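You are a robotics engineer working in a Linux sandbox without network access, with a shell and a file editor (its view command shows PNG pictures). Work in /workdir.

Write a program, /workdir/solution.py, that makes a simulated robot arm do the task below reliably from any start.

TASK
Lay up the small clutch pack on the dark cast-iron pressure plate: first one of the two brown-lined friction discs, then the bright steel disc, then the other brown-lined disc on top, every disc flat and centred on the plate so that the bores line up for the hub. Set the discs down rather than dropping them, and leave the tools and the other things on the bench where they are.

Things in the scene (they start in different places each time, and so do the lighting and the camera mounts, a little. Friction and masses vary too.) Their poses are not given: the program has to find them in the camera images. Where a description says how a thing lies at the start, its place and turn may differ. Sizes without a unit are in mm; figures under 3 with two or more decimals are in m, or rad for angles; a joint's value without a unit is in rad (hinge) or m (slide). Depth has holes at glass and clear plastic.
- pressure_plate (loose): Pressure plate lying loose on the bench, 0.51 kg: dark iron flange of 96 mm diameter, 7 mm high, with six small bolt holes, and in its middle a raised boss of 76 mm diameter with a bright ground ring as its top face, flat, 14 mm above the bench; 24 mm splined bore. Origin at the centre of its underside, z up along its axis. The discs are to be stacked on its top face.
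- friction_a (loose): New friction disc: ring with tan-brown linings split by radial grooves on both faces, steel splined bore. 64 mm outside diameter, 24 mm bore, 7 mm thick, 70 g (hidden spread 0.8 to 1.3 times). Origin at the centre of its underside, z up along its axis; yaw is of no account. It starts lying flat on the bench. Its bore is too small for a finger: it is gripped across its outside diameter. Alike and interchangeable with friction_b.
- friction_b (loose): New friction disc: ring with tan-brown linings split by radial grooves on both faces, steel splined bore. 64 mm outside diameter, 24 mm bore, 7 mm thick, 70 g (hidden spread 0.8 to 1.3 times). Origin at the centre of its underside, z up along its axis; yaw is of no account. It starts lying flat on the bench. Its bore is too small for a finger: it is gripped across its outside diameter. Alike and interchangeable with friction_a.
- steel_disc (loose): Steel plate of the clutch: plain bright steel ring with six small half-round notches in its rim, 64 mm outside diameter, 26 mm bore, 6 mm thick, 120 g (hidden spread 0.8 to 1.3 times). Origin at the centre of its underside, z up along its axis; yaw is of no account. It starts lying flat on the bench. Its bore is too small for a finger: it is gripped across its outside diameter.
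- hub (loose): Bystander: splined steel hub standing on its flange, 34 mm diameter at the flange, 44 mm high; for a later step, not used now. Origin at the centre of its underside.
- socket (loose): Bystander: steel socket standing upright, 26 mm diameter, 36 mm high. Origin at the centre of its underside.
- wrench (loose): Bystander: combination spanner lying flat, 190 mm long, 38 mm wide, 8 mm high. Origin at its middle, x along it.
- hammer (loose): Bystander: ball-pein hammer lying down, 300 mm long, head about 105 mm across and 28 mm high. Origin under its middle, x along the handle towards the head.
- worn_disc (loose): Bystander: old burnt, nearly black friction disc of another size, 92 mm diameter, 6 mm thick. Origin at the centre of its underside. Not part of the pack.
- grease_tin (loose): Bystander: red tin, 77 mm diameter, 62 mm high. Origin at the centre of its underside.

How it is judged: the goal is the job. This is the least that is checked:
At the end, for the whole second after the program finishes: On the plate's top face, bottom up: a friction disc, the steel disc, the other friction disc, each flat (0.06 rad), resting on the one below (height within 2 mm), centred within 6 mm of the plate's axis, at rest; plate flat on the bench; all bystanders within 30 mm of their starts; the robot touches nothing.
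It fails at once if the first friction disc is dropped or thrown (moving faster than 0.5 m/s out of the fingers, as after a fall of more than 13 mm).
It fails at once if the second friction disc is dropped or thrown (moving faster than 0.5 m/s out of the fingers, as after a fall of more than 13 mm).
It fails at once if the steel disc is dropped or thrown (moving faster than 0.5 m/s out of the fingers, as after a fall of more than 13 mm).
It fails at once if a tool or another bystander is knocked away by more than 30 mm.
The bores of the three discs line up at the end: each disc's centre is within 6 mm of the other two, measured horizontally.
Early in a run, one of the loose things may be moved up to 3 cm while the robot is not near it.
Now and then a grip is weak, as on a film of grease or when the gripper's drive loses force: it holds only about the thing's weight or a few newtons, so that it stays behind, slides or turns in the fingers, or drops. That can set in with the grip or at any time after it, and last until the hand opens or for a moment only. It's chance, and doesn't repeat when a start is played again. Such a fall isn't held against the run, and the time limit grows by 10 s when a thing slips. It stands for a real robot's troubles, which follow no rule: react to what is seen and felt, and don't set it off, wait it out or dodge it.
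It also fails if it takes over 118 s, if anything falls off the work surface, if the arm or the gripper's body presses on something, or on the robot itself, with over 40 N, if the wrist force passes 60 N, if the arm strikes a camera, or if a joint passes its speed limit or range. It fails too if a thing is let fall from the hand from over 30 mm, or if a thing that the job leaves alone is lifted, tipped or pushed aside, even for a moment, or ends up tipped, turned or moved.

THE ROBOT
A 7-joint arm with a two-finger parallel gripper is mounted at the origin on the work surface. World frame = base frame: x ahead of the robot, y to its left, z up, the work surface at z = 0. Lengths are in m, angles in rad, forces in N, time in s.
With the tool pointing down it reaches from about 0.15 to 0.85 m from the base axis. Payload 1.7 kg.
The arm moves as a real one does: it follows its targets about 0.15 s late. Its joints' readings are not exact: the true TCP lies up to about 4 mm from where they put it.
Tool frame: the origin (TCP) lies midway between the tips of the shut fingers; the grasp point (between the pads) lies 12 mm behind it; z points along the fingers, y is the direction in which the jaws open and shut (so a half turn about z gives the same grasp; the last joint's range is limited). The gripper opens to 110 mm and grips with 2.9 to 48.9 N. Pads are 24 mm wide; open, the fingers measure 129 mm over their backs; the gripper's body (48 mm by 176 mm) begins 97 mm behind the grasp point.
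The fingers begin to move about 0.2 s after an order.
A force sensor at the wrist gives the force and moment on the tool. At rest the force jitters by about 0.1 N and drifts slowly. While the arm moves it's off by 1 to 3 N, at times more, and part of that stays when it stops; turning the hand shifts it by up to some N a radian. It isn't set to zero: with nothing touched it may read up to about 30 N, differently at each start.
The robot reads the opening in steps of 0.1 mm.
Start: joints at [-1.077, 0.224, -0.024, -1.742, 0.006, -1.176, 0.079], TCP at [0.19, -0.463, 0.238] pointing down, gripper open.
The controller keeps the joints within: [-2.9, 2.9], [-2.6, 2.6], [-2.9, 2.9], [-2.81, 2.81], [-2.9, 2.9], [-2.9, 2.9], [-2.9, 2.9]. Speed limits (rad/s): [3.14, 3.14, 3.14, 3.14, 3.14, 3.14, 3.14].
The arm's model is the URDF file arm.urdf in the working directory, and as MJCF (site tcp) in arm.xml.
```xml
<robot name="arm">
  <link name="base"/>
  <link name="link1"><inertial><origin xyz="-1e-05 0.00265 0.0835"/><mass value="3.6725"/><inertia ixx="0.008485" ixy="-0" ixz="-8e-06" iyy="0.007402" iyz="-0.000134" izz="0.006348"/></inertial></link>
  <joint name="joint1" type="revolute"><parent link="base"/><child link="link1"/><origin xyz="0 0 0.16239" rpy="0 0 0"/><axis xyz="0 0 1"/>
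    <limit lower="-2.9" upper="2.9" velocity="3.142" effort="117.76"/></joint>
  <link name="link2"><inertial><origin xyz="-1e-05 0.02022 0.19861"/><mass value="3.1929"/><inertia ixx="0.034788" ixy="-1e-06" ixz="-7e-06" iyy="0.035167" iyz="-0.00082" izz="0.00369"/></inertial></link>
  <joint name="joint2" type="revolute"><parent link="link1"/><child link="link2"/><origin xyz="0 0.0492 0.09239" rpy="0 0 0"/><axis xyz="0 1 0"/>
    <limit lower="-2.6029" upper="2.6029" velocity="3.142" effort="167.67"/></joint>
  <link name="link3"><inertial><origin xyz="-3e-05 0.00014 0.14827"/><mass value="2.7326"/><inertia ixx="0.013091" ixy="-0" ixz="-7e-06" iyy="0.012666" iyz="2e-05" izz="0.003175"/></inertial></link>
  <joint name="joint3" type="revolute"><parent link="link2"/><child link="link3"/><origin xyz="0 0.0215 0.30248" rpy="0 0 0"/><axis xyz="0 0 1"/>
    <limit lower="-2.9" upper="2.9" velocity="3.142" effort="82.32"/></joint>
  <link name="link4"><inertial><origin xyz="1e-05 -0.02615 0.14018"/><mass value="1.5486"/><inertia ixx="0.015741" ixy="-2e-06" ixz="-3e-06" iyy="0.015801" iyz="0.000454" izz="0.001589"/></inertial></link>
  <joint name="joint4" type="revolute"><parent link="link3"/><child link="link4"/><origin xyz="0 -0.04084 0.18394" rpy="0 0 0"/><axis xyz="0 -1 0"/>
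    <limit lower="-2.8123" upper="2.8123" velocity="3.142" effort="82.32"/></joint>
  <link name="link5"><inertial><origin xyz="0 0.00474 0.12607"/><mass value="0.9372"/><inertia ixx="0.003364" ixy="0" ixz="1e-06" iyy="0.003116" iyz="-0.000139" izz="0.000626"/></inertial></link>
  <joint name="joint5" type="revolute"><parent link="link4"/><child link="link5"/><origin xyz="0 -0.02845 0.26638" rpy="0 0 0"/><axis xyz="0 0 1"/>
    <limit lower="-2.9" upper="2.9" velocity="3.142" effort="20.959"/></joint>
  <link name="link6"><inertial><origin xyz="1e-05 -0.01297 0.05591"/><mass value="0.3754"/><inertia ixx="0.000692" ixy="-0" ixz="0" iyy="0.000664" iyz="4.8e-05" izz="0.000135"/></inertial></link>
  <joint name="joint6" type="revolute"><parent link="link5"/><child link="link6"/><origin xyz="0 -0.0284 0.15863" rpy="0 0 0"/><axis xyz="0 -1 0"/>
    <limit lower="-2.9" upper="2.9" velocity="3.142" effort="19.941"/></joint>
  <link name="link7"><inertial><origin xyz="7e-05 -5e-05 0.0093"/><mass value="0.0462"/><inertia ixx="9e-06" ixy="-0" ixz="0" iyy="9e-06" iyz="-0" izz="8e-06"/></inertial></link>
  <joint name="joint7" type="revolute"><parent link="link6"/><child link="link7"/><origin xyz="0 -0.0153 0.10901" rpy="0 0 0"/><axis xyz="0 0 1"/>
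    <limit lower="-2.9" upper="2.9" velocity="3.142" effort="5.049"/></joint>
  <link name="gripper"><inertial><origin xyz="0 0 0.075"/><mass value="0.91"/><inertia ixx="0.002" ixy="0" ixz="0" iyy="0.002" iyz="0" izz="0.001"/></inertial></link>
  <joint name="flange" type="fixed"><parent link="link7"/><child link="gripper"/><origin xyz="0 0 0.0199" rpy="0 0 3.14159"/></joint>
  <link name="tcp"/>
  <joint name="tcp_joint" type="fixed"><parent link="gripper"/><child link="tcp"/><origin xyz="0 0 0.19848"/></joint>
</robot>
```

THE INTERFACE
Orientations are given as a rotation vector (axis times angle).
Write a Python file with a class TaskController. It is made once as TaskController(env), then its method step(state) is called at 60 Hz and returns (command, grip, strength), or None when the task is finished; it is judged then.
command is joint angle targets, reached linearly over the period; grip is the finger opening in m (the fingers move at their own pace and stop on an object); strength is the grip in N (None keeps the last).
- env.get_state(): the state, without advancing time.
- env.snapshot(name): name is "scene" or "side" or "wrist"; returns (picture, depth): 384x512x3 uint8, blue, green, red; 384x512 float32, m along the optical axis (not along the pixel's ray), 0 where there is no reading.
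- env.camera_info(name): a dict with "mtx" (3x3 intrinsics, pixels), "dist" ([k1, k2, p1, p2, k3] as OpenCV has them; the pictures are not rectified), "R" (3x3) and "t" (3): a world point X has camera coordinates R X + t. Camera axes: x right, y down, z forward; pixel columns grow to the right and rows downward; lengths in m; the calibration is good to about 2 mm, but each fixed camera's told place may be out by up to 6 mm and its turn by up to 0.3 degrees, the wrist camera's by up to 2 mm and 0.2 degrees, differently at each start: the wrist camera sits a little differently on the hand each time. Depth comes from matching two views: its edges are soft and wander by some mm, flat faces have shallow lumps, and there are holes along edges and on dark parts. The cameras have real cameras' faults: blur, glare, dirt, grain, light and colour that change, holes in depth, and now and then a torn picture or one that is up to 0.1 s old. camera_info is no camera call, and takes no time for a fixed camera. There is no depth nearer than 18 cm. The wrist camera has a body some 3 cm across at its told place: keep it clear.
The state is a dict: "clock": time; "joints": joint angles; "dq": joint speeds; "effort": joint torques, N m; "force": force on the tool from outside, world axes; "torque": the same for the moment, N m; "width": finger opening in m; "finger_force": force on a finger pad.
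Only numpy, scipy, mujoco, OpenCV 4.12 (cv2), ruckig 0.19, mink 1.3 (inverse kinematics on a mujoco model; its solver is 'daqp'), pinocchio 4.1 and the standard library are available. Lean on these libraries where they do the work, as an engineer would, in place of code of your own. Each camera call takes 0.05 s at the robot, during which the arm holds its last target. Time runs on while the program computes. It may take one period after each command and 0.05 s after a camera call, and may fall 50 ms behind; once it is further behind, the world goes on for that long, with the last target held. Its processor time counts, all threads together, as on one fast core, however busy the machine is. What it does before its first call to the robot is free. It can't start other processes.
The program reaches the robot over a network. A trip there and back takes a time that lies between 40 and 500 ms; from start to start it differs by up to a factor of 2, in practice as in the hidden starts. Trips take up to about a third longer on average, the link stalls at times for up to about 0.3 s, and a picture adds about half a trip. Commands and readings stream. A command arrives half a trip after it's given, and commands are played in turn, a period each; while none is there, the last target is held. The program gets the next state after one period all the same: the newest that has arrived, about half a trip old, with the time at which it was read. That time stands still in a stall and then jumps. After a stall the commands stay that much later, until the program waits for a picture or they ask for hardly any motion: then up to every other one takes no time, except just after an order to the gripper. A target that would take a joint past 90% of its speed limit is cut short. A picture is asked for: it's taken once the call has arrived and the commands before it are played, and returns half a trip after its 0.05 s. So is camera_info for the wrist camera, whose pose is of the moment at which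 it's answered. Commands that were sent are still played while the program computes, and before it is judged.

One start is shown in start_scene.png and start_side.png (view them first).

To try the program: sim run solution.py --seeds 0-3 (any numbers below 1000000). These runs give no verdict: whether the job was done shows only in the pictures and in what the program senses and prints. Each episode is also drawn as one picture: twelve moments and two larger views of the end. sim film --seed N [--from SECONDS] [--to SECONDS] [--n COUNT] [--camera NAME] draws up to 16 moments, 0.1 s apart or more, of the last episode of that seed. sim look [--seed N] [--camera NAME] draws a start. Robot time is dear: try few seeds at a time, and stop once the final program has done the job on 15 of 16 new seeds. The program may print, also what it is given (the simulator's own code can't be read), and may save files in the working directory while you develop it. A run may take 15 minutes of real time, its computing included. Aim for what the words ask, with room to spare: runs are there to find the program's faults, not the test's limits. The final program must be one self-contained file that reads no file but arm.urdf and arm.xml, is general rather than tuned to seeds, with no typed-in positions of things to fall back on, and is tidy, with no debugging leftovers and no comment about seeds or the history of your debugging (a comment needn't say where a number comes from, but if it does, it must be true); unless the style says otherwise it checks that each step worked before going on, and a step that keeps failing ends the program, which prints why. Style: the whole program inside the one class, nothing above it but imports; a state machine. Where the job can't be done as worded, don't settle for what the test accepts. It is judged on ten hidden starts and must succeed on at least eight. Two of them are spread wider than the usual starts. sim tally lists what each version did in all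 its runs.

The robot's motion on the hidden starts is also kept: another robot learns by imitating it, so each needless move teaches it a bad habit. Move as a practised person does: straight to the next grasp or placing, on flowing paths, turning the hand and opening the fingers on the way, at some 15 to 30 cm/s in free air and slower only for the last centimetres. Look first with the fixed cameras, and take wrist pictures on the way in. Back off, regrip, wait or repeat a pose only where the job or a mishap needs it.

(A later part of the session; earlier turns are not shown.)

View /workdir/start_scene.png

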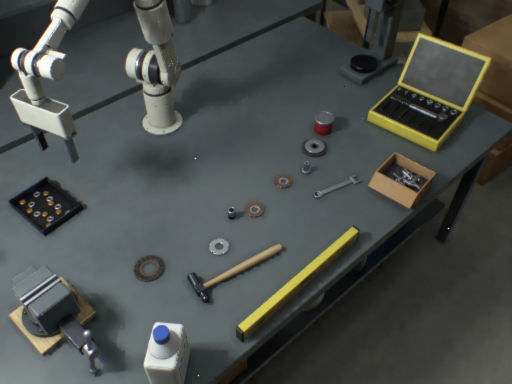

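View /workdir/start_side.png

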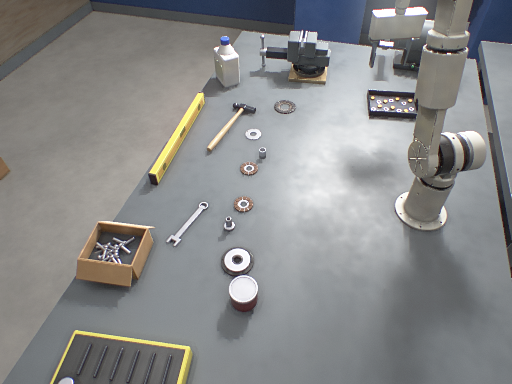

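```bash
cd /workdir; cat > solution.py <<'E'
from types import SimpleNamespace

import cv2
import mink
import mujoco
import numpy as np
import ruckig
from scipy import fft
from scipy.spatial.transform import Rotation


class TaskController:
    """Lays up a clutch pack (friction, steel, friction disc) on its pressure plate.

    A state machine; each state is a method `_state_<name>` that runs once a period and
    returns the next state's name, or None to stay:

        survey -> approach -> sight_disc -> descend -> grip -> carry -> sight_seat
               -> lower -> release -> inspect -> (approach, for the next disc) -> leave

    The fixed cameras find the parts roughly; a wrist picture on the way in gives each grasp
    and each placing. A disc that is lost or badly laid is sought and picked up again.

    A hand pose is (x, y, z, yaw, tilt about world x, tilt about world y). A part's `top` is
    the centre of its top face, with z measured from the bench. Units: m, rad, N, s.
    """

    # The parts.
    LAYERS = ("friction", "steel", "friction")
    THICKNESS = {"friction": 0.007, "steel": 0.006}
    DISC_RADIUS, BORE_RADIUS, WORN_RADIUS = 0.032, 0.0125, 0.046
    FLANGE_RADIUS, FLANGE_HEIGHT = 0.048, 0.007
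    BOSS_RADIUS, BOSS_HEIGHT = 0.038, 0.014

    # The hand.
    OPEN, SHUT, STRENGTH = 0.080, 0.050, 35.0
    HOLDING = (0.060, 0.068)            # openings that mean a disc is between the pads
    PAD_HALF_WIDTH, FINGER_THICKNESS = 0.012, 0.010
    BODY_HALF_SIZE, BODY_HEIGHT = (0.024, 0.088), 0.090
    TIP_GAP = 0.0005                    # fingertips above the underside of a gripped disc

    # Motion. Limits are (speed, acceleration, jerk).
    PERIOD = 1 / 60
    ACROSS, UPRIGHT, GENTLE = (0.28, 0.7, 4.0), (0.20, 0.8, 5.0), (0.03, 0.15, 1.5)
    TURN_RADIUS = 0.2                   # a turn of the hand counts as an arc of this radius
    HOVER_HEIGHT = 0.085
    HOVER_SETBACK = 0.020               # keeps the fingers out of the camera's line of sight
    HEADROOM = 0.020
    SETTLE_TIME = 0.25
    TOUCH_FORCE, JAM_FORCE = 4.0, 20.0

    # Checks.
    CENTRED, LEVEL, SEATED = 0.0035, 0.05, 0.002
    MAX_SETBACKS, MAX_PICTURES = 5, 3

    # Vision.
    SURVEY_CENTRE, SURVEY_SHAPE, SURVEY_CELL = (0.50, 0.0), (288, 540), 0.0025
    BROWN = 0.15                        # log(red / blue) of a lining over that of the bench

    def __init__(self, env):
        cv2.setNumThreads(1)
        model = mujoco.MjModel.from_xml_path("arm.xml")
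        self.sensed_arm, self.target_arm = mink.Configuration(model), mink.Configuration(model)
        self.hand_task = mink.FrameTask("tcp", "site", position_cost=1.0, orientation_cost=1.0)
        self.posture_task = mink.PostureTask(model, cost=[0, 0, 0.02, 0, 0.02, 0, 0])
        self.posture_task.set_target(np.zeros(model.nq))
        self.ik_limits = [mink.ConfigurationLimit(model)]
        self.ring_kernels = {}

        self.env = env
        self._sense(env.get_state())
        self.wrist_lens = env.camera_info("wrist")
        self.wrist_mount = (self.wrist_lens["R"] @ self.hand_axes,
                            self.wrist_lens["R"] @ self.tcp + self.wrist_lens["t"])
        self.target_arm.update(self.reading["joints"])
        yaw = np.arctan2(self.hand_axes[1, 0], self.hand_axes[0, 0])
        self.pose = np.r_[self.tcp, yaw, 0.0, 0.0]
        self.lookout = self.pose.copy()     # leaves the fixed cameras a clear view
        self.goal = self.pose.copy()
        self.velocity = np.zeros(6)
        self.strokes = []
        self.opening = self.reading["width"]
        self.time = self.entered = self.arrival = 0.0

        self.plate = None                   # centre of the boss's top face
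        self.obstacles = np.zeros((0, 3))
        self.loose, self.laid = [], []
        self.disc = None                    # the disc being worked on
        self.setting_aside = False
        self.seat = None                    # where the held disc's underside is to go
        self.seat_height = self.free_force = 0.0
        self.setbacks = self.pictures = 0
        self.state = "survey"

    def step(self, state):
        self._sense(state)
        following = getattr(self, "_state_" + self.state)()
        if following:
            self.state, self.entered, self.pictures = following, self.time, 0
        if self.state in ("done", "failed"):
            return None
        self._advance()
        return self._solve_joints(), self.opening, self.STRENGTH

    # ------------------------------------------------------------------ states

    def _state_survey(self):
        """Find the plate, the loose discs and everything tall with the fixed cameras."""
        if not self._arrived():
            return None
        views = [self._fixed_view(name) for name in ("scene", "side")]
        plate, discs = self._survey(views)
        wanted = self.LAYERS[len(self.laid):]
        loose = []
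        for kind in set(wanted):
            loose += [disc for disc in discs if disc.kind == kind][:wanted.count(kind)]
        if plate is None or len(loose) < len(wanted):
            return self._look_again() or self._fail("the fixed cameras do not show all parts")
        self.plate, self.loose = plate, loose
        self.obstacles = np.vstack([self._tall_points(view) for view in views])
        return self._begin_next_layer()

    def _state_approach(self):
        return "sight_disc" if self._arrived(self.SETTLE_TIME) else None

    def _state_sight_disc(self):
        """Measure the disc and what lies around it, then start down to it."""
        view = self._wrist_view(holding=False)
        found = view and self._find_disc(view, self.disc)
        if not found:
            return self._look_again() or self._retry("the disc is not in sight", self._begin_survey)
        shift = np.linalg.norm(found.top[:2] - self.disc.top[:2])
        self._identify(found)
        if self._is_laid(found):
            return self._finish_layer()
        if shift > 0.05:
            return self._retry("the disc is not where it was expected", self._begin_approach)

        underside = found.top - self.THICKNESS[self.disc.kind] * found.normal
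        tilt = np.cross([0, 0, 1], found.normal)[:2]
        if underside[2] < self.SEATED and np.linalg.norm(tilt) < self.LEVEL:
            underside[2], tilt = 0.0, np.zeros(2)
            self.disc.rest = underside
        nearby = self._surroundings(view, underside, self.DISC_RADIUS)
        yaw, room = self._choose_yaw(nearby, underside, tilt, self.pose[3], margin=0.012)
        if room < 0.002:
            return self._look_again() or self._fail("no room for the fingers beside the disc")
        tips = underside + [0, 0, view.bench + self.TIP_GAP]
        self._move_in(np.r_[tips, yaw, tilt], nearby, slow_from=0.008)
        return "descend"

    def _state_descend(self):
        if self._push() > self.JAM_FORCE:
            return self._retry("the fingers met something on the way down", self._begin_approach)
        if self._arrived():
            self.opening = self.SHUT
            return "grip"
        return None

    def _state_grip(self):
        if self._holding() and self.reading["finger_force"] > 0.5 * self.STRENGTH:
            return self._begin_carry()
        missed = self.reading["width"] < self.HOLDING[0]
        if missed or self._push() > 1.5 * self.JAM_FORCE or self.time - self.entered > 2.0:
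            self.opening = self.OPEN
            return "let_go"
        return None

    def _state_let_go(self):
        """Open the fingers after a failed grip, before the hand moves."""
        if self.reading["width"] > self.OPEN - 0.004 or self.time - self.entered > 2.0:
            return self._retry("the grip did not take", self._begin_approach)
        return None

    def _state_carry(self):
        if not self._holding():
            return self._chase_lost_disc()
        return "sight_seat" if self._arrived(self.SETTLE_TIME) else None

    def _state_sight_seat(self):
        """Measure the held disc and its seat in one picture, so that camera errors cancel."""
        view = self._wrist_view(holding=True)
        if not self._holding():
            return self._chase_lost_disc()
        if not view:
            return self._look_again() or self._fail("no usable wrist picture")
        thickness = self.THICKNESS[self.disc.kind]
        held = self._fit_disc(view, view.tcp + [0, 0, thickness], held=True)
        if not held:
            if self._look_again():
                return self._look_again()
            return self._fail("the disc cannot be made out in the fingers")

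        if self.setting_aside:
            self.seat, radius = self.disc.rest, self.DISC_RADIUS
        else:
            plate = self._find_plate(view)
            if plate is None:
                return self._look_again() or self._fail("the pressure plate is not in sight")
            self.plate = plate
            self.seat, radius = np.r_[plate[:2], self._stack_height()], self.FLANGE_RADIUS
            if not self._stack_intact(view):
                return self._look_again() or self._begin_setting_aside()

        nearby = self._surroundings(view, self.seat, radius)
        yaw, room = self._choose_yaw(nearby, self.seat, np.zeros(2), self.pose[3], margin=0.012)
        if room < 0.002:
            return self._look_again() or self._fail("no room for the fingers at the disc's seat")
        hang = held.top - thickness * held.normal - view.tcp
        hang = Rotation.from_rotvec([0, 0, yaw - self.pose[3]]).apply(hang)
        tips = self.seat - hang + [0, 0, view.bench]
        self.seat_height = tips[2]
        droop = self.DISC_RADIUS * np.linalg.norm(held.normal[:2])
        self._move_in(np.r_[tips - [0, 0, 0.0008], yaw, 0, 0], nearby, slow_from=0.010 + droop)
        return "lower"

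    def _state_lower(self):
        """Go down until the seat is felt to carry the disc."""
        if not self._holding():
            return self._chase_lost_disc()
        above = self.tcp[2] - self.seat_height
        if above > 0.003 and self._push() > self.JAM_FORCE:
            self._halt()
            return self._retry("the disc met something above its seat", self._begin_carry)
        if above <= 0.003 and self._push() > self.TOUCH_FORCE:
            self._halt()
            self.opening = self.OPEN
            return "release"
        if self._arrived():
            if above < -0.005:
                return self._retry("no seat was felt under the disc", self._begin_carry)
            # Creep on, never far ahead of the arm: this bounds the force whatever the delay.
            if self.goal[2] > self.tcp[2] - 0.0015:
                self.goal[2] -= 0.006 * self.PERIOD
        return None

    def _state_release(self):
        return "inspect" if self.time - self.entered > 0.35 else None

    def _state_inspect(self):
        """Check, before the hand leaves, that the disc is let go and lies as it should."""
        view = self._wrist_view(holding=False)
        if self.reading["width"] < self.OPEN - 0.006:
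            return self._look_again() or self._fail("the fingers do not open")
        self.disc.top = self.seat + [0, 0, self.THICKNESS[self.disc.kind]]
        if self.setting_aside:
            self.setting_aside = False
            self.disc = self.laid.pop()
            self.loose.append(self.disc)
            return self._begin_approach()
        found = view and self._fit_disc(view, self.disc.top)
        if found and self._is_laid(found):
            return self._finish_layer()
        return self._look_again() or self._retry("the disc is badly laid", self._begin_approach)

    def _state_leave(self):
        if self._arrived():
            print("The clutch pack is laid up.")
            return "done"
        return None

    # ------------------------------------------------------------------ transitions

    def _begin_survey(self):
        self._travel(self.lookout)
        return "survey"

    def _begin_next_layer(self):
        """Of the discs that fit, take the one that makes for the shortest way in all."""
        def detour(disc):
            return (np.linalg.norm(disc.top[:2] - self.pose[:2])
                    - np.linalg.norm(disc.top[:2] - self.plate[:2]))
        kind = self.LAYERS[len(self.laid)]
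        self.disc = min((disc for disc in self.loose if disc.kind == kind), key=detour)
        return self._begin_approach()

    def _begin_approach(self):
        self.opening = self.OPEN
        self._travel(self._hover_pose(np.r_[self.disc.top[:2], 0.0], self.DISC_RADIUS))
        return "approach"

    def _begin_carry(self):
        if self.setting_aside:
            self._travel(self._hover_pose(self.disc.rest, self.DISC_RADIUS))
        else:
            self._travel(self._hover_pose(self.plate, self.FLANGE_RADIUS))
        return "carry"

    def _begin_setting_aside(self):
        """Put the held disc back on the bench, to free the hand for the disturbed one."""
        if not self.laid or self.disc.rest is None:
            return self._fail("the top of the stack is not clear")
        self.setting_aside = True
        return self._retry("the top disc of the stack has shifted", self._begin_carry)

    def _chase_lost_disc(self):
        self.disc.top = np.r_[self.tcp[:2], self.THICKNESS[self.disc.kind]]
        self.setting_aside = False
        return self._retry("the disc slipped from the fingers", self._begin_approach)

    def _finish_layer(self):
        self.loose = [disc for disc in self.loose if disc is not self.disc]
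        self.laid.append(self.disc)
        print(f"Layer {len(self.laid)} ({self.disc.kind} disc) is in place.")
        if len(self.laid) < len(self.LAYERS):
            self.disc.rest = None
            return self._begin_next_layer()
        self._add_stroke(self._rise(max(self.HOVER_HEIGHT - self.goal[2], 0.0)), self.UPRIGHT)
        return "leave"

    def _look_again(self):
        """Stay in the present state for another picture, while any are left."""
        self.pictures += 1
        return self.state if self.pictures < self.MAX_PICTURES else None

    def _retry(self, reason, begin):
        self.setbacks += 1
        if self.setbacks > self.MAX_SETBACKS:
            return self._fail(reason + ", after too many setbacks")
        print(f"Trying again: {reason}.")
        self._halt()
        return begin()

    @staticmethod
    def _fail(reason):
        print(f"Giving up: {reason}.")
        return "failed"

    # ------------------------------------------------------------------ senses and checks

    def _sense(self, reading):
        self.reading = reading
        self.sensed_arm.update(reading["joints"])
        hand = self.sensed_arm.get_transform_frame_to_world("tcp", "site").as_matrix()
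        self.tcp, self.hand_axes = hand[:3, 3], hand[:3, :3]

    def _holding(self):
        return self.HOLDING[0] < self.reading["width"] < self.HOLDING[1]

    def _push(self):
        """Upward force on the hand since it started down."""
        return self.reading["force"][2] - self.free_force

    def _stack_height(self):
        return self.BOSS_HEIGHT + sum(self.THICKNESS[disc.kind] for disc in self.laid)

    def _on_axis(self, found, height):
        return (np.linalg.norm(found.top[:2] - self.plate[:2]) < self.CENTRED
                and abs(found.top[2] - height) < self.SEATED
                and np.linalg.norm(found.normal[:2]) < self.LEVEL)

    def _is_laid(self, found):
        return self._on_axis(found, self._stack_height() + self.THICKNESS[self.disc.kind])

    def _stack_intact(self, view):
        """Nothing lies on the stack but the discs laid, and the top one is still centred."""
        height = self._stack_height()
        over = np.linalg.norm(view.cloud[:, :2] - self.plate[:2], axis=1) < self.DISC_RADIUS
        if np.count_nonzero(view.cloud[over, 2] > height + 0.004) > 15:
            return False
        if not self.laid:
            return True
        found = self._fit_disc(view, np.r_[self.plate[:2], height])
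        return bool(found) and np.linalg.norm(found.top[:2] - self.plate[:2]) < 0.0045

    def _identify(self, found):
        """Note where the disc lies. If its twin was found, the two trade their records."""
        for twin in self.loose:
            if twin is not self.disc and twin.kind == self.disc.kind:
                if np.linalg.norm(twin.top - found.top) < 0.025:
                    twin.top = self.disc.top
        self.disc.top = found.top

    # ------------------------------------------------------------------ grasp planning

    def _hover_pose(self, place, radius):
        """The pose for the wrist picture of `place`, already turned to clear its neighbours."""
        rims = [(disc.top, self.DISC_RADIUS) for disc in self.loose if disc is not self.disc]
        rims.append((np.r_[self.plate[:2], self.FLANGE_HEIGHT], self.FLANGE_RADIUS))
        points = np.vstack([self.obstacles] + [self._circle(*rim) for rim in rims])
        distance = np.linalg.norm(points[:, :2] - place[:2], axis=1)
        points = points[(distance > radius + 0.004) & (distance < 0.14)]
        yaw, _ = self._choose_yaw(points, place, np.zeros(2), np.arctan2(place[1], place[0]), 0.022)
        xy = place[:2] - self.HOVER_SETBACK * np.array([np.cos(yaw), np.sin(yaw)])
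        return np.r_[xy, self._safe_height(xy, xy), yaw, 0.0, 0.0]

    def _surroundings(self, view, place, radius):
        """Points around a part. Tall things are too near for the wrist camera's depth."""
        points = np.vstack([view.cloud, self.obstacles[self.obstacles[:, 2] > 0.075]])
        distance = np.linalg.norm(points[:, :2] - place[:2], axis=1)
        return points[(distance > radius + 0.004) & (distance < 0.14)]

    def _choose_yaw(self, points, place, tilt, preferred, margin):
        """The least turn that leaves the hand `margin` of room; returns (yaw, room)."""
        local = Rotation.from_rotvec(np.r_[tilt, 0.0]).inv().apply(points - place).reshape(-1, 3)
        local = local[local[:, 2] > 0.0025]
        yaws = np.arctan2(place[1], place[0]) + np.linspace(-1.6, 1.6, 33)
        yaws = np.r_[preferred, yaws]
        cos, sin = np.cos(yaws)[:, None], np.sin(yaws)[:, None]
        along = np.abs(cos * local[:, 0] + sin * local[:, 1])
        across = np.abs(cos * local[:, 1] - sin * local[:, 0])
        tall = local[:, 2] > self.BODY_HEIGHT
        along -= np.where(tall, self.BODY_HALF_SIZE[0], self.PAD_HALF_WIDTH)
        across -= np.where(tall, self.BODY_HALF_SIZE[1], self.OPEN / 2 + self.FINGER_THICKNESS)
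        room = np.hypot(np.maximum(along, 0), np.maximum(across, 0)).min(axis=1, initial=margin)
        best = np.argmin(np.abs(yaws - preferred) + 6 * (1 - room / margin) ** 2)
        return yaws[best], room[best]

    def _safe_height(self, start, end):
        """The height at which the hand and a disc clear everything between two places."""
        way = end - start
        offset = self.obstacles[:, :2] - start
        share = np.clip(offset @ way / max(way @ way, 1e-9), 0, 1)
        near = np.linalg.norm(offset - share[:, None] * way, axis=1) < 0.09
        return max(self.obstacles[near, 2].max(initial=0) + self.HEADROOM, self.HOVER_HEIGHT)

    @staticmethod
    def _circle(centre, radius):
        angles = np.linspace(0, 2 * np.pi, 36, endpoint=False)
        return centre + radius * np.c_[np.cos(angles), np.sin(angles), np.zeros_like(angles)]

    # ------------------------------------------------------------------ motion
    # A move is a sum of straight, jerk-limited strokes that overlap in time and so round
    # off each other's corners. `goal` is where the hand will be when all have run out.

    def _travel(self, goal):
        """Rise clear of the neighbours and swing over to `goal`."""
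        start = self.goal.copy()
        safe = self._safe_height(start[:2], goal[:2])
        cruise, lead_in = max(safe, goal[2]), 0.0
        if start[2] < safe - 0.002:
            near = np.linalg.norm(self.obstacles[:, :2] - start[:2], axis=1) < 0.11
            clear = max(self.obstacles[near, 2].max(initial=0) + 0.008, start[2] + 0.015)
            rise = self._add_stroke(self._rise(cruise - start[2]), self.UPRIGHT)
            lead_in = self._time_at(rise, clear - start[2])
        level = goal + self._rise(cruise - goal[2])
        swing = self._add_stroke(level - self.goal, self.ACROSS)
        self._delay(swing, lead_in - self._time_at(swing, 0.003))
        sink = self._add_stroke(goal - level, self.UPRIGHT)
        self._delay(sink, swing.start - self.time + self._time_at(swing, swing.length - 0.02))

    def _move_in(self, goal, nearby, slow_from):
        """Curve down to `goal`: lined up before the hand is among things, slow at the end."""
        self.free_force = self.reading["force"][2]
        start = self.goal.copy()
        near = np.linalg.norm(nearby[:, :2] - goal[:2], axis=1) < 0.10
        clear = max(nearby[near, 2].max(initial=0) + 0.010, goal[2] + 0.025)
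        align = self._add_stroke(goal - start - self._rise(goal[2] - start[2]), self.ACROSS)
        drop = self._add_stroke(self._rise(goal[2] + slow_from - start[2]), self.UPRIGHT)
        self._delay(drop, self._time_at(align, align.length - 0.002)
                    - self._time_at(drop, start[2] - clear))
        ease = self._add_stroke(self._rise(-slow_from), self.GENTLE)
        self._delay(ease, drop.start - self.time + drop.duration - 0.3)

    def _halt(self):
        """Brake on the present course, and stop pressing if the hand is held up."""
        self.strokes, self.goal, self.arrival = [], self.pose.copy(), self.time
        speed = self._length(self.velocity)
        if speed > 2 * self.GENTLE[0]:
            deceleration = 2.0
            coast = self.velocity * speed / (2 * deceleration) * 1.001
            self._add_stroke(coast, (speed, deceleration, np.inf), speed)
        elif self.state in ("descend", "let_go", "lower"):
            self.goal[2] += np.clip(self.tcp[2] - self.goal[2], 0.0, 0.006)

    def _add_stroke(self, change, limits, speed=0.0):
        length = self._length(change)
        task, profile = ruckig.InputParameter(1), ruckig.Trajectory(1)
        task.current_position, task.current_velocity, task.target_position = [0], [speed], [length]
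        task.max_velocity, task.max_acceleration, task.max_jerk = ([limit] for limit in limits)
        ruckig.Ruckig(1).calculate(task, profile)
        stroke = SimpleNamespace(direction=change / max(length, 1e-12), length=length,
                                 profile=profile, start=self.time, duration=profile.duration)
        self.strokes.append(stroke)
        self.goal = self.goal + change
        self._delay(stroke, 0.0)
        return stroke

    def _delay(self, stroke, delay):
        stroke.start = self.time + max(delay, 0.0)
        self.arrival = max(self.arrival, stroke.start + stroke.duration)

    @staticmethod
    def _progress(stroke, elapsed):
        return stroke.profile.at_time(min(max(elapsed, 0.0), stroke.duration))[0][0]

    def _time_at(self, stroke, distance):
        times = np.linspace(0, stroke.duration, 40)
        return np.interp(distance, [self._progress(stroke, t) for t in times], times)

    def _length(self, change):
        return max(np.linalg.norm(change[:3]), self.TURN_RADIUS * np.linalg.norm(change[3:]))

    @staticmethod
    def _rise(height):
        return np.array([0, 0, height, 0, 0, 0.0])

    def _arrived(self, dwell=0.0):
        return self.time >= self.arrival + dwell

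    def _advance(self):
        self.time += self.PERIOD
        self.strokes = [s for s in self.strokes if self.time < s.start + s.duration]
        pose = self.goal - sum(s.direction * (s.length - self._progress(s, self.time - s.start))
                               for s in self.strokes)
        self.velocity, self.pose = (pose - self.pose) / self.PERIOD, pose

    def _solve_joints(self):
        axes = (Rotation.from_rotvec([*self.pose[4:], 0.0])
                * Rotation.from_euler("xz", [np.pi, self.pose[3]])).as_matrix()
        self.hand_task.set_target(
            mink.SE3.from_rotation_and_translation(mink.SO3.from_matrix(axes), self.pose[:3]))
        for _ in range(2):
            change = mink.solve_ik(self.target_arm, [self.hand_task, self.posture_task], 1.0,
                                   "daqp", damping=1e-5, limits=self.ik_limits)
            self.target_arm.integrate_inplace(change, 1.0)
        return self.target_arm.q

    # ------------------------------------------------------------------ pictures

    def _fixed_view(self, name):
        lens = self.env.camera_info(name)
        view = self._make_view(self.env.snapshot(name), lens, lens["R"], lens["t"],
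                               self.SURVEY_CENTRE, 0.35)
        if view:
            view.hidden = (view.points[..., 2] > 0.035).astype(np.uint8)
        return view

    def _wrist_view(self, holding):
        """A wrist picture with the hand masked out; None if it is of no use."""
        shot = self.env.snapshot("wrist")
        self._sense(self.env.get_state())
        rotation = self.wrist_mount[0] @ self.hand_axes.T
        view = self._make_view(shot, self.wrist_lens, rotation,
                               self.wrist_mount[1] - rotation @ self.tcp, self.tcp[:2], 0.2)
        if not view or np.abs(self.reading["dq"]).max() > 0.05:
            return None
        view.tcp = self.tcp - [0, 0, view.bench]
        inner = self.reading["width"] / 2
        finger = np.array([(x, y, z) for x in (-self.PAD_HALF_WIDTH, self.PAD_HALF_WIDTH)
                           for y in (inner, inner + self.FINGER_THICKNESS) for z in (0, -0.11)])
        view.fingers = self._silhouette(view, [finger, finger * [1, -1, 1]])
        view.hidden = view.fingers
        if holding:
            disc = np.vstack([self._circle([0, 0, z], self.DISC_RADIUS) for z in (0.004, -0.008)])
            view.hidden = view.fingers | self._silhouette(view, [disc])
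        usable = (view.hidden == 0) & (view.depth > 0)
        view.cloud = view.points[::2, ::2][usable[::2, ::2]]
        return view

    def _silhouette(self, view, solids):
        """Mask of convex solids given in the tool frame, with a margin."""
        mask = np.zeros(view.depth.shape, np.uint8)
        for corners in solids:
            seen = ((view.tcp + corners @ self.hand_axes.T) @ view.R.T + view.t) @ view.K.T
            pixels = np.round(seen[:, :2] / seen[:, 2:]).astype(np.int32)
            cv2.fillConvexPoly(mask, cv2.convexHull(pixels), 1)
        return cv2.dilate(mask, np.ones((9, 9), np.uint8))

    def _make_view(self, shot, lens, rotation, translation, centre, reach):
        """A picture with its points, its camera pose corrected to make the bench z = 0."""
        picture, depth = shot
        mtx = lens["mtx"]
        if np.any(lens["dist"]):
            maps = cv2.initUndistortRectifyMap(mtx, lens["dist"], None, mtx, depth.shape[::-1],
                                               cv2.CV_32FC1)
            picture = cv2.remap(picture, *maps, cv2.INTER_LINEAR)
            depth = cv2.remap(depth, *maps, cv2.INTER_NEAREST)
        depth = cv2.medianBlur(depth, 3)
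        rows, columns = (np.arange(size, dtype=np.float32) for size in depth.shape)
        rays = cv2.merge([depth * columns, depth * rows[:, None], depth])
        eye = -rotation.T @ translation
        sample = rays[::5, ::5][depth[::5, ::5] > 0] @ (rotation.T @ np.linalg.inv(mtx)).T + eye
        sample = sample[(np.linalg.norm(sample[:, :2] - centre, axis=1) < reach)
                        & (np.abs(sample[:, 2]) < 0.03)]
        if len(sample) < 100:
            return None
        point, normal = self._fit_plane(sample)
        rotation = rotation @ Rotation.from_rotvec(np.cross([0, 0, 1], normal)).as_matrix()
        bench = eye[2] - (eye - point) @ normal
        eye[2] -= bench
        points = cv2.transform(rays, np.c_[rotation.T @ np.linalg.inv(mtx), eye])
        points[depth == 0] = np.nan
        tone = cv2.LUT(picture, np.log(np.arange(256, dtype=np.float32) + 12))
        return SimpleNamespace(tone=tone, depth=depth, points=points, bench=bench,
                               K=mtx, R=rotation, t=-rotation @ eye)

    @staticmethod
    def _fit_plane(points):
        """Robust fit of a roughly level plane; returns a point on it and its upward normal."""
        centre = np.median(points, axis=0)
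        design = np.c_[points[:, :2] - centre[:2], np.ones(len(points))]
        error = np.abs(points[:, 2] - centre[2])
        for _ in range(5):
            close = error <= 2.5 * np.median(error)
            fit = np.linalg.lstsq(design[close], points[close, 2], rcond=None)[0]
            error = np.abs(points[:, 2] - design @ fit)
        normal = np.r_[-fit[:2], 1.0]
        return np.r_[centre[:2], fit[2]], normal / np.linalg.norm(normal)

    @staticmethod
    def _tall_points(view):
        """What stands on the bench, leaving out the robot's column and its raised hand."""
        points = view.points[view.depth > 0]
        points = points[(points[:, 2] > 0.018) & (points[:, 2] < 0.20)]
        reach = np.linalg.norm(points[:, :2], axis=1)
        points = points[(reach > 0.15) & (reach < 0.95) & (points[:, 0] > 0)]
        points = points[np.argsort(-points[:, 2])]
        cells = np.floor(points[:, :2] / 0.005) @ [1000, 1]
        return points[np.unique(cells, return_index=True)[1]]

    # ------------------------------------------------------------------ finding rings
    # A picture is resampled on a grid in the plane of a part's face, where rims are true
    # circles. Rims are scored by the direction of their edges alone, since polished steel
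    # can be lighter or darker than the bench.

    @staticmethod
    def _grid(centre, shape, cell, normal=(0, 0, 1)):
        """`frame` takes (column, row, 1) to the world; on a level grid rows run along x."""
        axes = Rotation.from_rotvec(np.cross([0, 0, 1], normal)).as_matrix() * cell
        corner = centre - axes[:, 0] * (shape[0] // 2) - axes[:, 1] * (shape[1] // 2)
        return SimpleNamespace(frame=np.c_[axes[:, 1], axes[:, 0], corner], shape=shape, cell=cell)

    @staticmethod
    def _resample(view, image, grid, method=cv2.INTER_LINEAR):
        homography = view.K @ (view.R @ grid.frame + np.outer(view.t, [0, 0, 1]))
        return cv2.warpPerspective(image, homography, grid.shape[::-1],
                                   flags=method | cv2.WARP_INVERSE_MAP,
                                   borderMode=cv2.BORDER_REPLICATE)

    @staticmethod
    def _radii(grid, column, row):
        rows, columns = np.ogrid[:grid.shape[0], :grid.shape[1]]
        return np.hypot(columns - column, rows - row) * grid.cell

    def _ring_scores(self, view, grid, radii, hidden):
        """For each radius, a map of how fully (0 to 1) an edge circles each cell."""
        tone = cv2.GaussianBlur(self._resample(view, view.tone, grid), (0, 0), 0.8)
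        du, dv = cv2.Sobel(tone, cv2.CV_32F, 1, 0), cv2.Sobel(tone, cv2.CV_32F, 0, 1)
        uu, vv, uv = (cv2.transform(product, np.ones((1, 3))) for product in (du * du, dv * dv, du * dv))
        noise = max(6 * float(np.median((uu + vv)[::4, ::4])), 0.03)
        weight = (1 - self._resample(view, hidden, grid, cv2.INTER_NEAREST)) / (uu + vv + noise)
        edges = fft.fft2(((uu - vv) * weight + 2j * uv * weight).astype(np.complex64))
        return [fft.ifft2(edges * self._ring_kernel(grid.shape, radius / grid.cell)).real
                for radius in radii]

    def _ring_kernel(self, shape, radius):
        if (shape, radius) not in self.ring_kernels:
            size = int(radius) + 4
            rows, columns = np.ogrid[-size:size + 1, -size:size + 1]
            offset = columns + 1j * rows
            weight = np.exp(-0.5 * ((np.abs(offset) - radius) / 0.8) ** 2)
            kernel = np.zeros(shape, np.complex64)
            kernel[rows, columns] = weight / weight.sum() * np.exp(-2j * np.angle(offset))
            self.ring_kernels[shape, radius] = fft.fft2(kernel)
        return self.ring_kernels[shape, radius]

    @staticmethod
    def _peak(score, allowed=True):
        """The best cell as (column, row, 1), refined between cells, and its score."""
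        inner = np.where(allowed, score, -1.0)[1:-1, 1:-1]
        row, column = np.add(np.unravel_index(inner.argmax(), inner.shape), 1)
        shifts = [np.clip((after - before) / max(2 * (2 * best - before - after), 1e-9), -0.5, 0.5)
                  for before, best, after in (score[row, column - 1:column + 2],
                                              score[row - 1:row + 2, column])]
        return np.array([column + shifts[0], row + shifts[1], 1.0]), inner.max()

    def _brownness(self, view, top):
        grid = self._grid(top, (52, 52), 0.002)
        tone = self._resample(view, view.tone, grid)
        redness, radii = tone[..., 2] - tone[..., 0], self._radii(grid, 26, 26)
        return (np.median(redness[(radii > 0.020) & (radii < 0.029)])
                - np.median(redness[radii > 0.038]))

    def _survey(self, views):
        """The plate and the discs on the bench (best first), as both fixed cameras see them."""
        if not all(views):
            return None, []
        low, high = (self._grid(np.r_[self.SURVEY_CENTRE, z], self.SURVEY_SHAPE, self.SURVEY_CELL)
                     for z in (self.FLANGE_HEIGHT, self.BOSS_HEIGHT))
        plate_maps, disc_maps = [], []
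        for view in views:
            rim, bore, wide = self._ring_scores(
                view, low, (self.DISC_RADIUS, self.BORE_RADIUS, self.WORN_RADIUS), view.hidden)
            boss, boss_bore = self._ring_scores(
                view, high, (self.BOSS_RADIUS, self.BORE_RADIUS), view.hidden)
            plate_maps.append((boss + boss_bore + wide) / 3)
            disc_maps.append(0.6 * rim + 0.4 * bore - 0.5 * np.maximum(wide, 0))

        plate = self.plate
        if not self.laid:
            sightings, score = next(self._agreed_peaks(plate_maps, high))
            if score < 0.55:
                return None, []
            plate = np.mean(sightings, axis=0)
        discs = []
        for (sightings, score), _ in zip(self._agreed_peaks(disc_maps, low), range(6)):
            top = np.mean(sightings, axis=0)
            if score > 0.3 and np.linalg.norm(top[:2] - plate[:2]) > 0.03:
                brown = max(self._brownness(*pair) for pair in zip(views, sightings))
                kind = "friction" if brown > self.BROWN else "steel"
                discs.append(SimpleNamespace(kind=kind, top=top, rest=None, score=score, brown=brown))
        return plate, discs

    def _agreed_peaks(self, maps, grid):
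        """Yield, best first, each camera's sighting of a ring and the joint score.

        The cameras' calibrations differ by a centimetre or two, so peaks that near count as one.
        """
        slack = cv2.getStructuringElement(cv2.MORPH_ELLIPSE, (11, 11))
        joint = np.mean([cv2.dilate(score, slack) for score in maps], axis=0)
        while True:
            row, column = np.unravel_index(joint.argmax(), joint.shape)
            top, left = max(row - 7, 0), max(column - 7, 0)
            cells = [self._peak(score[top:row + 8, left:column + 8])[0] for score in maps]
            yield [grid.frame @ (cell + [left, top, 0]) for cell in cells], joint[row, column]
            cv2.circle(joint, (int(column), int(row)), 18, -1.0, -1)

    def _find_plate(self, view):
        """The centre of the boss's top face, from the rims that show around the stack."""
        shape, cell = (192, 192), 0.0012
        low, high = (self._grid(np.r_[self.plate[:2], z], shape, cell)
                     for z in (self.FLANGE_HEIGHT, self.BOSS_HEIGHT))
        score = (self._ring_scores(view, low, [self.FLANGE_RADIUS], view.hidden)[0]
                 + self._ring_scores(view, high, [self.BOSS_RADIUS], view.hidden)[0]) / 2
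        peak, quality = self._peak(score, self._radii(high, 96, 96) < 0.055)
        self.note = quality
        centre = high.frame @ peak
        distance = np.linalg.norm(view.cloud[:, :2] - centre[:2], axis=1)
        flange = view.cloud[(distance > self.BOSS_RADIUS + 0.003)
                            & (distance < self.FLANGE_RADIUS - 0.002), 2]
        raised = len(flange) < 10 or abs(np.median(flange) - self.FLANGE_HEIGHT) < 0.003
        return centre if quality > 0.15 and raised else None

    def _find_disc(self, view, disc):
        """The disc of this kind nearest to where it is expected, on the bench or on something."""
        candidates = []
        for height in (0.007, 0.018, 0.029):
            grid = self._grid(np.r_[disc.top[:2], height], (192, 192), 0.002)
            rim, bore = self._ring_scores(view, grid, (self.DISC_RADIUS, self.BORE_RADIUS),
                                          view.hidden)
            distance = self._radii(grid, 96, 96)
            score, allowed = 0.7 * rim + 0.3 * bore - 1.5 * distance, distance < 0.155
            for _ in range(3):
                peak, quality = self._peak(score, allowed)
                candidates.append((quality, grid.frame @ peak))
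                allowed = allowed & (self._radii(grid, *peak[:2]) > 0.012)
        for quality, top in sorted(candidates, key=lambda candidate: -candidate[0]):
            found = quality > 0.1 and self._fit_disc(view, top)
            if not found or found.top[2] < 0.004:
                continue
            in_stack = (np.linalg.norm(found.top[:2] - self.plate[:2]) < 0.02
                        and found.top[2] < self._stack_height() + 0.003)
            brown = found.brown = self._brownness(view, found.top)
            other_kind = (brown < 0.5 * self.BROWN if disc.kind == "friction"
                          else brown > 1.2 * self.BROWN)
            if not in_stack and not other_kind:
                return found
        return None

    def _fit_disc(self, view, top, held=False):
        """Refine a guess of a disc's top face: its plane from depth, its centre from its rims."""
        hidden = view.fingers if held else view.hidden
        normal = np.array([0.0, 0.0, 1.0])
        eye = -view.R.T @ view.t
        for _ in range(2):
            grid = self._grid(top, (96, 96), 0.001, normal)
            radii = self._radii(grid, 48, 48)
            face = self._resample(view, view.points, grid, cv2.INTER_NEAREST)[
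                (radii > 0.016) & (radii < 0.028)
                & (self._resample(view, hidden, grid, cv2.INTER_NEAREST) == 0)]
            face = face[np.abs(face[:, 2] - top[2]) < 0.03]
            if len(face) > 300:
                point, normal = self._fit_plane(face)
                top = eye + (top - eye) * ((point - eye) @ normal) / ((top - eye) @ normal)
            grid = self._grid(top, (96, 96), 0.001, normal)
            rim, bore = self._ring_scores(view, grid, (self.DISC_RADIUS, self.BORE_RADIUS), hidden)
            peak, quality = self._peak(0.7 * rim + 0.3 * bore, radii < 0.013)
            top = grid.frame @ peak
        shown = 1 - self._resample(view, hidden, grid, cv2.INTER_NEAREST)[
            np.abs(self._radii(grid, *peak[:2]) - self.DISC_RADIUS) < 0.001].mean()
        if shown < 0.3 or quality < 0.4 * shown or normal[2] < 0.75:
            return None
        return SimpleNamespace(top=top, normal=normal, quality=quality / shown, shown=shown, n=len(face))
E
python3 - <<'E'
import re
s=open('/workdir/solution.py').read()
s=s.replace('''        if following:
            self.state, self.entered, self.pictures = following, self.time, 0
''','''        if following and following != self.state:
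            self.state, self.entered, self.pictures = following, self.time, 0
''')
s=s.replace('''            if self._look_again():
                return self._look_again()
            return self._fail("the disc cannot be made out in the fingers")
''','''            return self._look_again() or self._fail("the disc cannot be made out in the fingers")
''')
open('/workdir/solution.py','w').write(s)
E
cat > dev/off.py <<'E'
import sys,pickle,glob,time,numpy as np,cv2
sys.path.insert(0,'.');from solution import TaskController as T
np.set_printoptions(precision=4,suppress=True,linewidth=200)
P=pickle.load(open('data/p_1.97992.pkl','rb'))
class Env:
    def __init__(s,d): s.d=d; s.st=P[1][0][1]; s.w=P[1][0]
    def get_state(s): return s.st
    def camera_info(s,n): return s.d[n+'_info'] if n!='wrist' else s.w[2]
    def snapshot(s,n): return s.d[n][0] if n!='wrist' else s.w[0]
if __name__=='__main__':
  for f in sorted(glob.glob('data/g_*')):
    c=T(Env(pickle.load(open(f,'rb'))));t=time.process_time()
    v=[c._fixed_view(n) for n in('scene','side')];t1=time.process_time()
    p,ds=c._survey(v);t2=time.process_time();o=np.vstack([c._tall_points(w) for w in v])
    print(f[7:14],'%.2f %.2f %.2f'%(t1-t,t2-t1,time.process_time()-t2),len(o),p[:2],' '.join('%s(%.2f %.2f) s%.2f b%.2f;'%(d.kind[0],*d.top[:2],d.score,d.brown) for d in ds))
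  from types import SimpleNamespace as N
  for f in sorted(glob.glob('data/p_*')):
    log,pics=pickle.load(open(f,'rb'))
    e=Env(None);c=T(e);c.plate=np.r_[pics[6][3][:2],.014]
    for k,w in enumerate(pics):
        e.w=w;e.st=w[1];t=time.process_time();v=c._wrist_view(False);t1=time.process_time()
        r=c._find_plate(v) if k==6 else c._find_disc(v,N(kind='steel' if k<3 else 'friction',top=w[3][:3]))
        print(k,'%.3f %.3f'%(t1-t,time.process_time()-t1),'%.4f'%v.bench,r,c.note if k==6 else '')
E
OMP_NUM_THREADS=1 python3 dev/off.py
```

```text
1.93143 0.14 0.33 0.02 8345 [ 0.5732 -0.113 ] s(0.54 -0.25) s0.73 b0.06; f(0.56 0.27) s0.62 b0.45; f(0.55 0.12) s0.61 b0.46; s(0.64 -0.19) s0.41 b-0.00; s(0.61 0.18) s0.30 b0.00;
1.93627 0.01 0.26 0.02 7584 [0.5494 0.2285] s(0.49 -0.25) s0.76 b0.04; f(0.46 -0.07) s0.64 b0.51; f(0.63 -0.14) s0.58 b0.53; s(0.56 -0.15) s0.40 b0.00; s(0.76 -0.39) s0.34 b0.03;
1.94057 0.02 0.19 0.02 9805 [ 0.6508 -0.0863] f(0.54 0.08) s0.62 b0.44; f(0.45 -0.21) s0.58 b0.43; s(0.59 0.40) s0.55 b0.08; s(0.54 -0.14) s0.38 b0.00; s(0.58 0.16) s0.35 b0.01;
1.94301 0.02 0.15 0.03 9513 [0.5773 0.1458] s(0.58 -0.34) s0.78 b0.05; f(0.54 0.28) s0.61 b0.48; f(0.45 -0.09) s0.57 b0.48; s(0.58 -0.12) s0.40 b-0.00; s(0.74 -0.36) s0.33 b0.01;
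1.94325 0.01 0.11 0.02 8307 [ 0.4791 -0.0314] s(0.61 0.19) s0.79 b0.05; f(0.50 -0.34) s0.59 b0.30; f(0.72 0.00) s0.58 b0.38; s(0.59 -0.09) s0.42 b0.00;
1.94358 0.01 0.12 0.02 8368 [0.5282 0.2575] s(0.70 0.04) s0.70 b0.06; f(0.50 0.02) s0.59 b0.50; f(0.48 -0.14) s0.52 b0.49; s(0.56 -0.14) s0.37 b0.00; s(0.77 -0.42) s0.33 b0.01;
1.94444 0.02 0.11 0.03 9358 [ 0.4285 -0.0078] s(0.54 0.24) s0.58 b0.05; f(0.56 -0.02) s0.49 b0.45; f(0.47 -0.33) s0.39 b0.40; s(0.55 -0.12) s0.34 b-0.00;
1.95282 0.01 0.10 0.03 10194 [ 0.4526 -0.0138] s(0.40 -0.30) s0.56 b0.06; f(0.68 0.02) s0.51 b0.53; f(0.53 0.29) s0.50 b0.53; s(0.54 -0.10) s0.38 b0.00; s(0.61 0.15) s0.32 b-0.00;
1.95303 0.02 0.10 0.02 9087 [ 0.4388 -0.0574] s(0.66 -0.09) s0.69 b0.04; f(0.50 0.16) s0.59 b0.44; f(0.38 -0.28) s0.58 b0.43; s(0.55 -0.17) s0.41 b0.00; s(0.72 -0.39) s0.32 b-0.00;
1.95356 0.02 0.09 0.02 9415 [ 0.6718 -0.034 ] s(0.55 0.07) s0.78 b0.04; f(0.50 0.39) s0.68 b0.39; f(0.52 -0.41) s0.52 b0.44; s(0.59 -0.13) s0.36 b0.00; s(0.71 -0.38) s0.30 b0.00;
1.95828 0.01 0.09 0.02 9667 [0.3997 0.326 ] f(0.51 0.06) s0.62 b0.49; s(0.65 0.06) s0.62 b0.06; f(0.47 -0.29) s0.55 b0.49; s(0.61 -0.13) s0.43 b-0.00; s(0.58 0.11) s0.37 b0.00;
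1.95873 0.02 0.16 0.02 8586 [0.543  0.0206] s(0.67 -0.13) s0.78 b0.10; f(0.59 0.23) s0.58 b0.32; f(0.51 -0.17) s0.52 b0.34; s(0.59 -0.11) s0.35 b-0.00; s(0.72 -0.42) s0.34 b-0.01;
1.96053 0.01 0.11 0.02 8579 [0.4512 0.0873] f(0.61 0.04) s0.60 b0.56; s(0.47 0.33) s0.59 b0.08; f(0.63 -0.31) s0.55 b0.59; s(0.54 -0.10) s0.46 b0.00;
1.96081 0.01 0.11 0.02 10031 [ 0.5756 -0.2828] f(0.55 0.03) s0.50 b0.44; f(0.61 -0.08) s0.49 b0.38; s(0.45 0.35) s0.47 b0.04; s(0.60 -0.18) s0.37 b0.00; s(0.55 0.12) s0.36 b-0.00;
1.96113 0.01 0.10 0.02 8598 [0.4118 0.2594] s(0.62 0.08) s0.77 b0.02; f(0.56 -0.23) s0.58 b0.45; f(0.49 -0.08) s0.58 b0.46; s(0.61 -0.16) s0.40 b-0.00; s(0.76 -0.39) s0.37 b-0.00;
1.96186 0.02 0.11 0.02 7799 [0.6047 0.027 ] s(0.50 -0.07) s0.77 b0.06; f(0.46 -0.35) s0.55 b0.40; f(0.45 0.19) s0.51 b0.43; s(0.71 -0.39) s0.36 b-0.00; s(0.61 -0.17) s0.32 b-0.00;
1.96241 0.02 0.10 0.02 8370 [ 0.6835 -0.0241] s(0.49 0.28) s0.79 b0.00; f(0.51 -0.03) s0.58 b0.38; f(0.50 -0.26) s0.52 b0.28; s(0.60 -0.13) s0.34 b0.00; s(0.15 -0.56) s0.32 b-0.01;
1.97340 0.02 0.10 0.02 8747 [ 0.4458 -0.094 ] s(0.70 0.03) s0.75 b0.06; f(0.57 -0.29) s0.58 b0.52; f(0.42 0.40) s0.57 b0.42; s(0.62 -0.11) s0.45 b-0.00; s(0.60 0.12) s0.34 b0.01;
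1.97452 0.01 0.10 0.01 7351 [0.5988 0.0247] s(0.53 -0.17) s0.76 b0.03; f(0.44 -0.03) s0.57 b0.44; f(0.45 0.28) s0.53 b0.45; s(0.59 -0.12) s0.42 b0.01; s(0.57 0.13) s0.32 b0.00;
1.97509 0.01 0.11 0.02 9405 [0.5716 0.3346] s(0.65 0.02) s0.78 b0.05; f(0.55 0.09) s0.58 b0.45; f(0.57 -0.28) s0.51 b0.42; s(0.56 -0.15) s0.39 b0.00;
1.97671 0.01 0.11 0.02 9375 [ 0.5736 -0.0422] s(0.57 0.23) s0.70 b0.03; f(0.63 0.09) s0.54 b0.49; f(0.39 -0.30) s0.53 b0.47; s(0.58 -0.13) s0.34 b-0.01; s(0.75 -0.39) s0.30 b0.00;
1.97985 0.01 0.14 0.03 9465 [0.4276 0.0519] f(0.55 0.33) s0.61 b0.42; f(0.56 0.05) s0.60 b0.39; s(0.52 -0.25) s0.60 b0.02; s(0.60 -0.17) s0.38 b0.00;
1.97992 0.02 0.11 0.02 9055 [0.4213 0.1432] f(0.45 0.34) s0.67 b0.43; s(0.67 0.08) s0.62 b0.05; f(0.59 -0.21) s0.55 b0.47; s(0.60 -0.14) s0.35 b0.00; s(0.21 -0.58) s0.31 b0.06;
1.98343 0.02 0.11 0.02 9624 [ 0.4659 -0.0526] s(0.69 0.03) s0.58 b0.03; f(0.47 -0.25) s0.48 b0.42; f(0.44 0.33) s0.48 b0.44; s(0.57 -0.14) s0.32 b-0.00;
0 0.010 0.037 0.0005 namespace(top=array([0.5921, 0.4029, 0.006 ]), normal=array([0.    , 0.0024, 1.    ]), quality=np.float64(0.7839224338531494), shown=np.float64(1.0), n=1652, brown=np.float32(0.06158352)) 
1 0.009 0.037 0.0005 namespace(top=array([0.5918, 0.4031, 0.0061]), normal=array([0.0002, 0.0001, 1.    ]), quality=np.float64(0.7383568286895752), shown=np.float64(1.0), n=1652, brown=np.float32(0.061060905)) 
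2 0.010 0.037 0.0006 namespace(top=array([0.5918, 0.4029, 0.0061]), normal=array([-0.0001, -0.0014,  1.    ]), quality=np.float64(0.706133246421814), shown=np.float64(1.0), n=1625, brown=np.float32(0.056914806)) 
3 0.009 0.031 0.0009 namespace(top=array([ 0.459 , -0.2188,  0.0068]), normal=array([-0.0017, -0.0008,  1.    ]), quality=np.float64(0.5964780449867249), shown=np.float64(1.0), n=1652, brown=np.float32(0.38445234)) 
4 0.010 0.033 0.0007 namespace(top=array([ 0.4589, -0.2184,  0.0067]), normal=array([-0.0057, -0.0014,  1.    ]), quality=np.float64(0.5491415858268738), shown=np.float64(1.0), n=1652, brown=np.float32(0.40119696)) 
5 0.010 0.032 0.0007 namespace(top=array([ 0.4588, -0.2191,  0.0068]), normal=array([0.0013, 0.0002, 1.    ]), quality=np.float64(0.45415911078453064), shown=np.float64(1.0), n=1402, brown=np.float32(0.41725183)) 
6 0.008 0.013 0.0008 [ 0.6511 -0.0867  0.014 ] 0.88857627
0 0.009 0.033 0.0012 namespace(top=array([0.5426, 0.2497, 0.006 ]), normal=array([-0.0025,  0.0041,  1.    ]), quality=np.float64(0.73697829246521), shown=np.float64(1.0), n=1652, brown=np.float32(0.031086206)) 
1 0.009 0.033 0.0011 namespace(top=array([0.5426, 0.2492, 0.0061]), normal=array([-0.0019,  0.0007,  1.    ]), quality=np.float64(0.7352200746536255), shown=np.float64(1.0), n=1652, brown=np.float32(0.030171394)) 
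2 0.009 0.031 0.0012 namespace(top=array([0.5429, 0.2491, 0.0061]), normal=array([-0.0017, -0.0003,  1.    ]), quality=np.float64(0.6801419258117676), shown=np.float64(1.0), n=1457, brown=np.float32(0.03430128)) 
3 0.009 0.034 0.0013 namespace(top=array([ 0.4888, -0.3144,  0.0068]), normal=array([-0.0001, -0.0033,  1.    ]), quality=np.float64(0.5472738742828369), shown=np.float64(1.0), n=1652, brown=np.float32(0.32839775)) 
4 0.009 0.036 0.0011 namespace(top=array([ 0.4886, -0.3142,  0.0068]), normal=array([0.0007, 0.    , 1.    ]), quality=np.float64(0.4817297247482494), shown=np.float64(0.9280397022332506), n=1647, brown=np.float32(0.33976364)) 
5 0.011 0.034 0.0013 namespace(top=array([ 0.4906, -0.32  ,  0.0069]), normal=array([0.003 , 0.0053, 1.    ]), quality=np.float64(0.4323313090266014), shown=np.float64(0.8406862745098039), n=1479, brown=np.float32(0.31858397)) 
6 0.009 0.012 0.0015 [ 0.4315 -0.0049  0.014 ] 0.8211392
0 0.009 0.036 0.0005 namespace(top=array([0.6668, 0.0795, 0.0061]), normal=array([-0.    ,  0.0001,  1.    ]), quality=np.float64(0.7863152027130127), shown=np.float64(1.0), n=1652, brown=np.float32(0.03739524)) 
1 0.009 0.030 0.0004 namespace(top=array([0.6668, 0.0791, 0.006 ]), normal=array([ 0.001 , -0.0013,  1.    ]), quality=np.float64(0.7567340135574341), shown=np.float64(1.0), n=1652, brown=np.float32(0.040714264)) 
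2 0.010 0.033 0.0006 namespace(top=array([0.6671, 0.0789, 0.0061]), normal=array([-0.0019, -0.003 ,  1.    ]), quality=np.float64(0.7119747996330261), shown=np.float64(1.0), n=1515, brown=np.float32(0.040058136)) 
3 0.009 0.032 0.0007 namespace(top=array([ 0.585 , -0.2087,  0.0067]), normal=array([0.0005, 0.0005, 1.    ]), quality=np.float64(0.46247485280036926), shown=np.float64(1.0), n=1652, brown=np.float32(0.3530619)) 
4 0.010 0.035 0.0005 namespace(top=array([ 0.5855, -0.2085,  0.0068]), normal=array([-0.    , -0.0035,  1.    ]), quality=np.float64(0.41943418979644775), shown=np.float64(1.0), n=1652, brown=np.float32(0.33514905)) 
5 0.010 0.034 0.0006 namespace(top=array([ 0.5853, -0.209 ,  0.0068]), normal=array([-0.0036, -0.0028,  1.    ]), quality=np.float64(0.40508097410202026), shown=np.float64(1.0), n=1101, brown=np.float32(0.35503197)) 
6 0.009 0.013 0.0008 [0.4283 0.1582 0.014 ] 0.8478464
```

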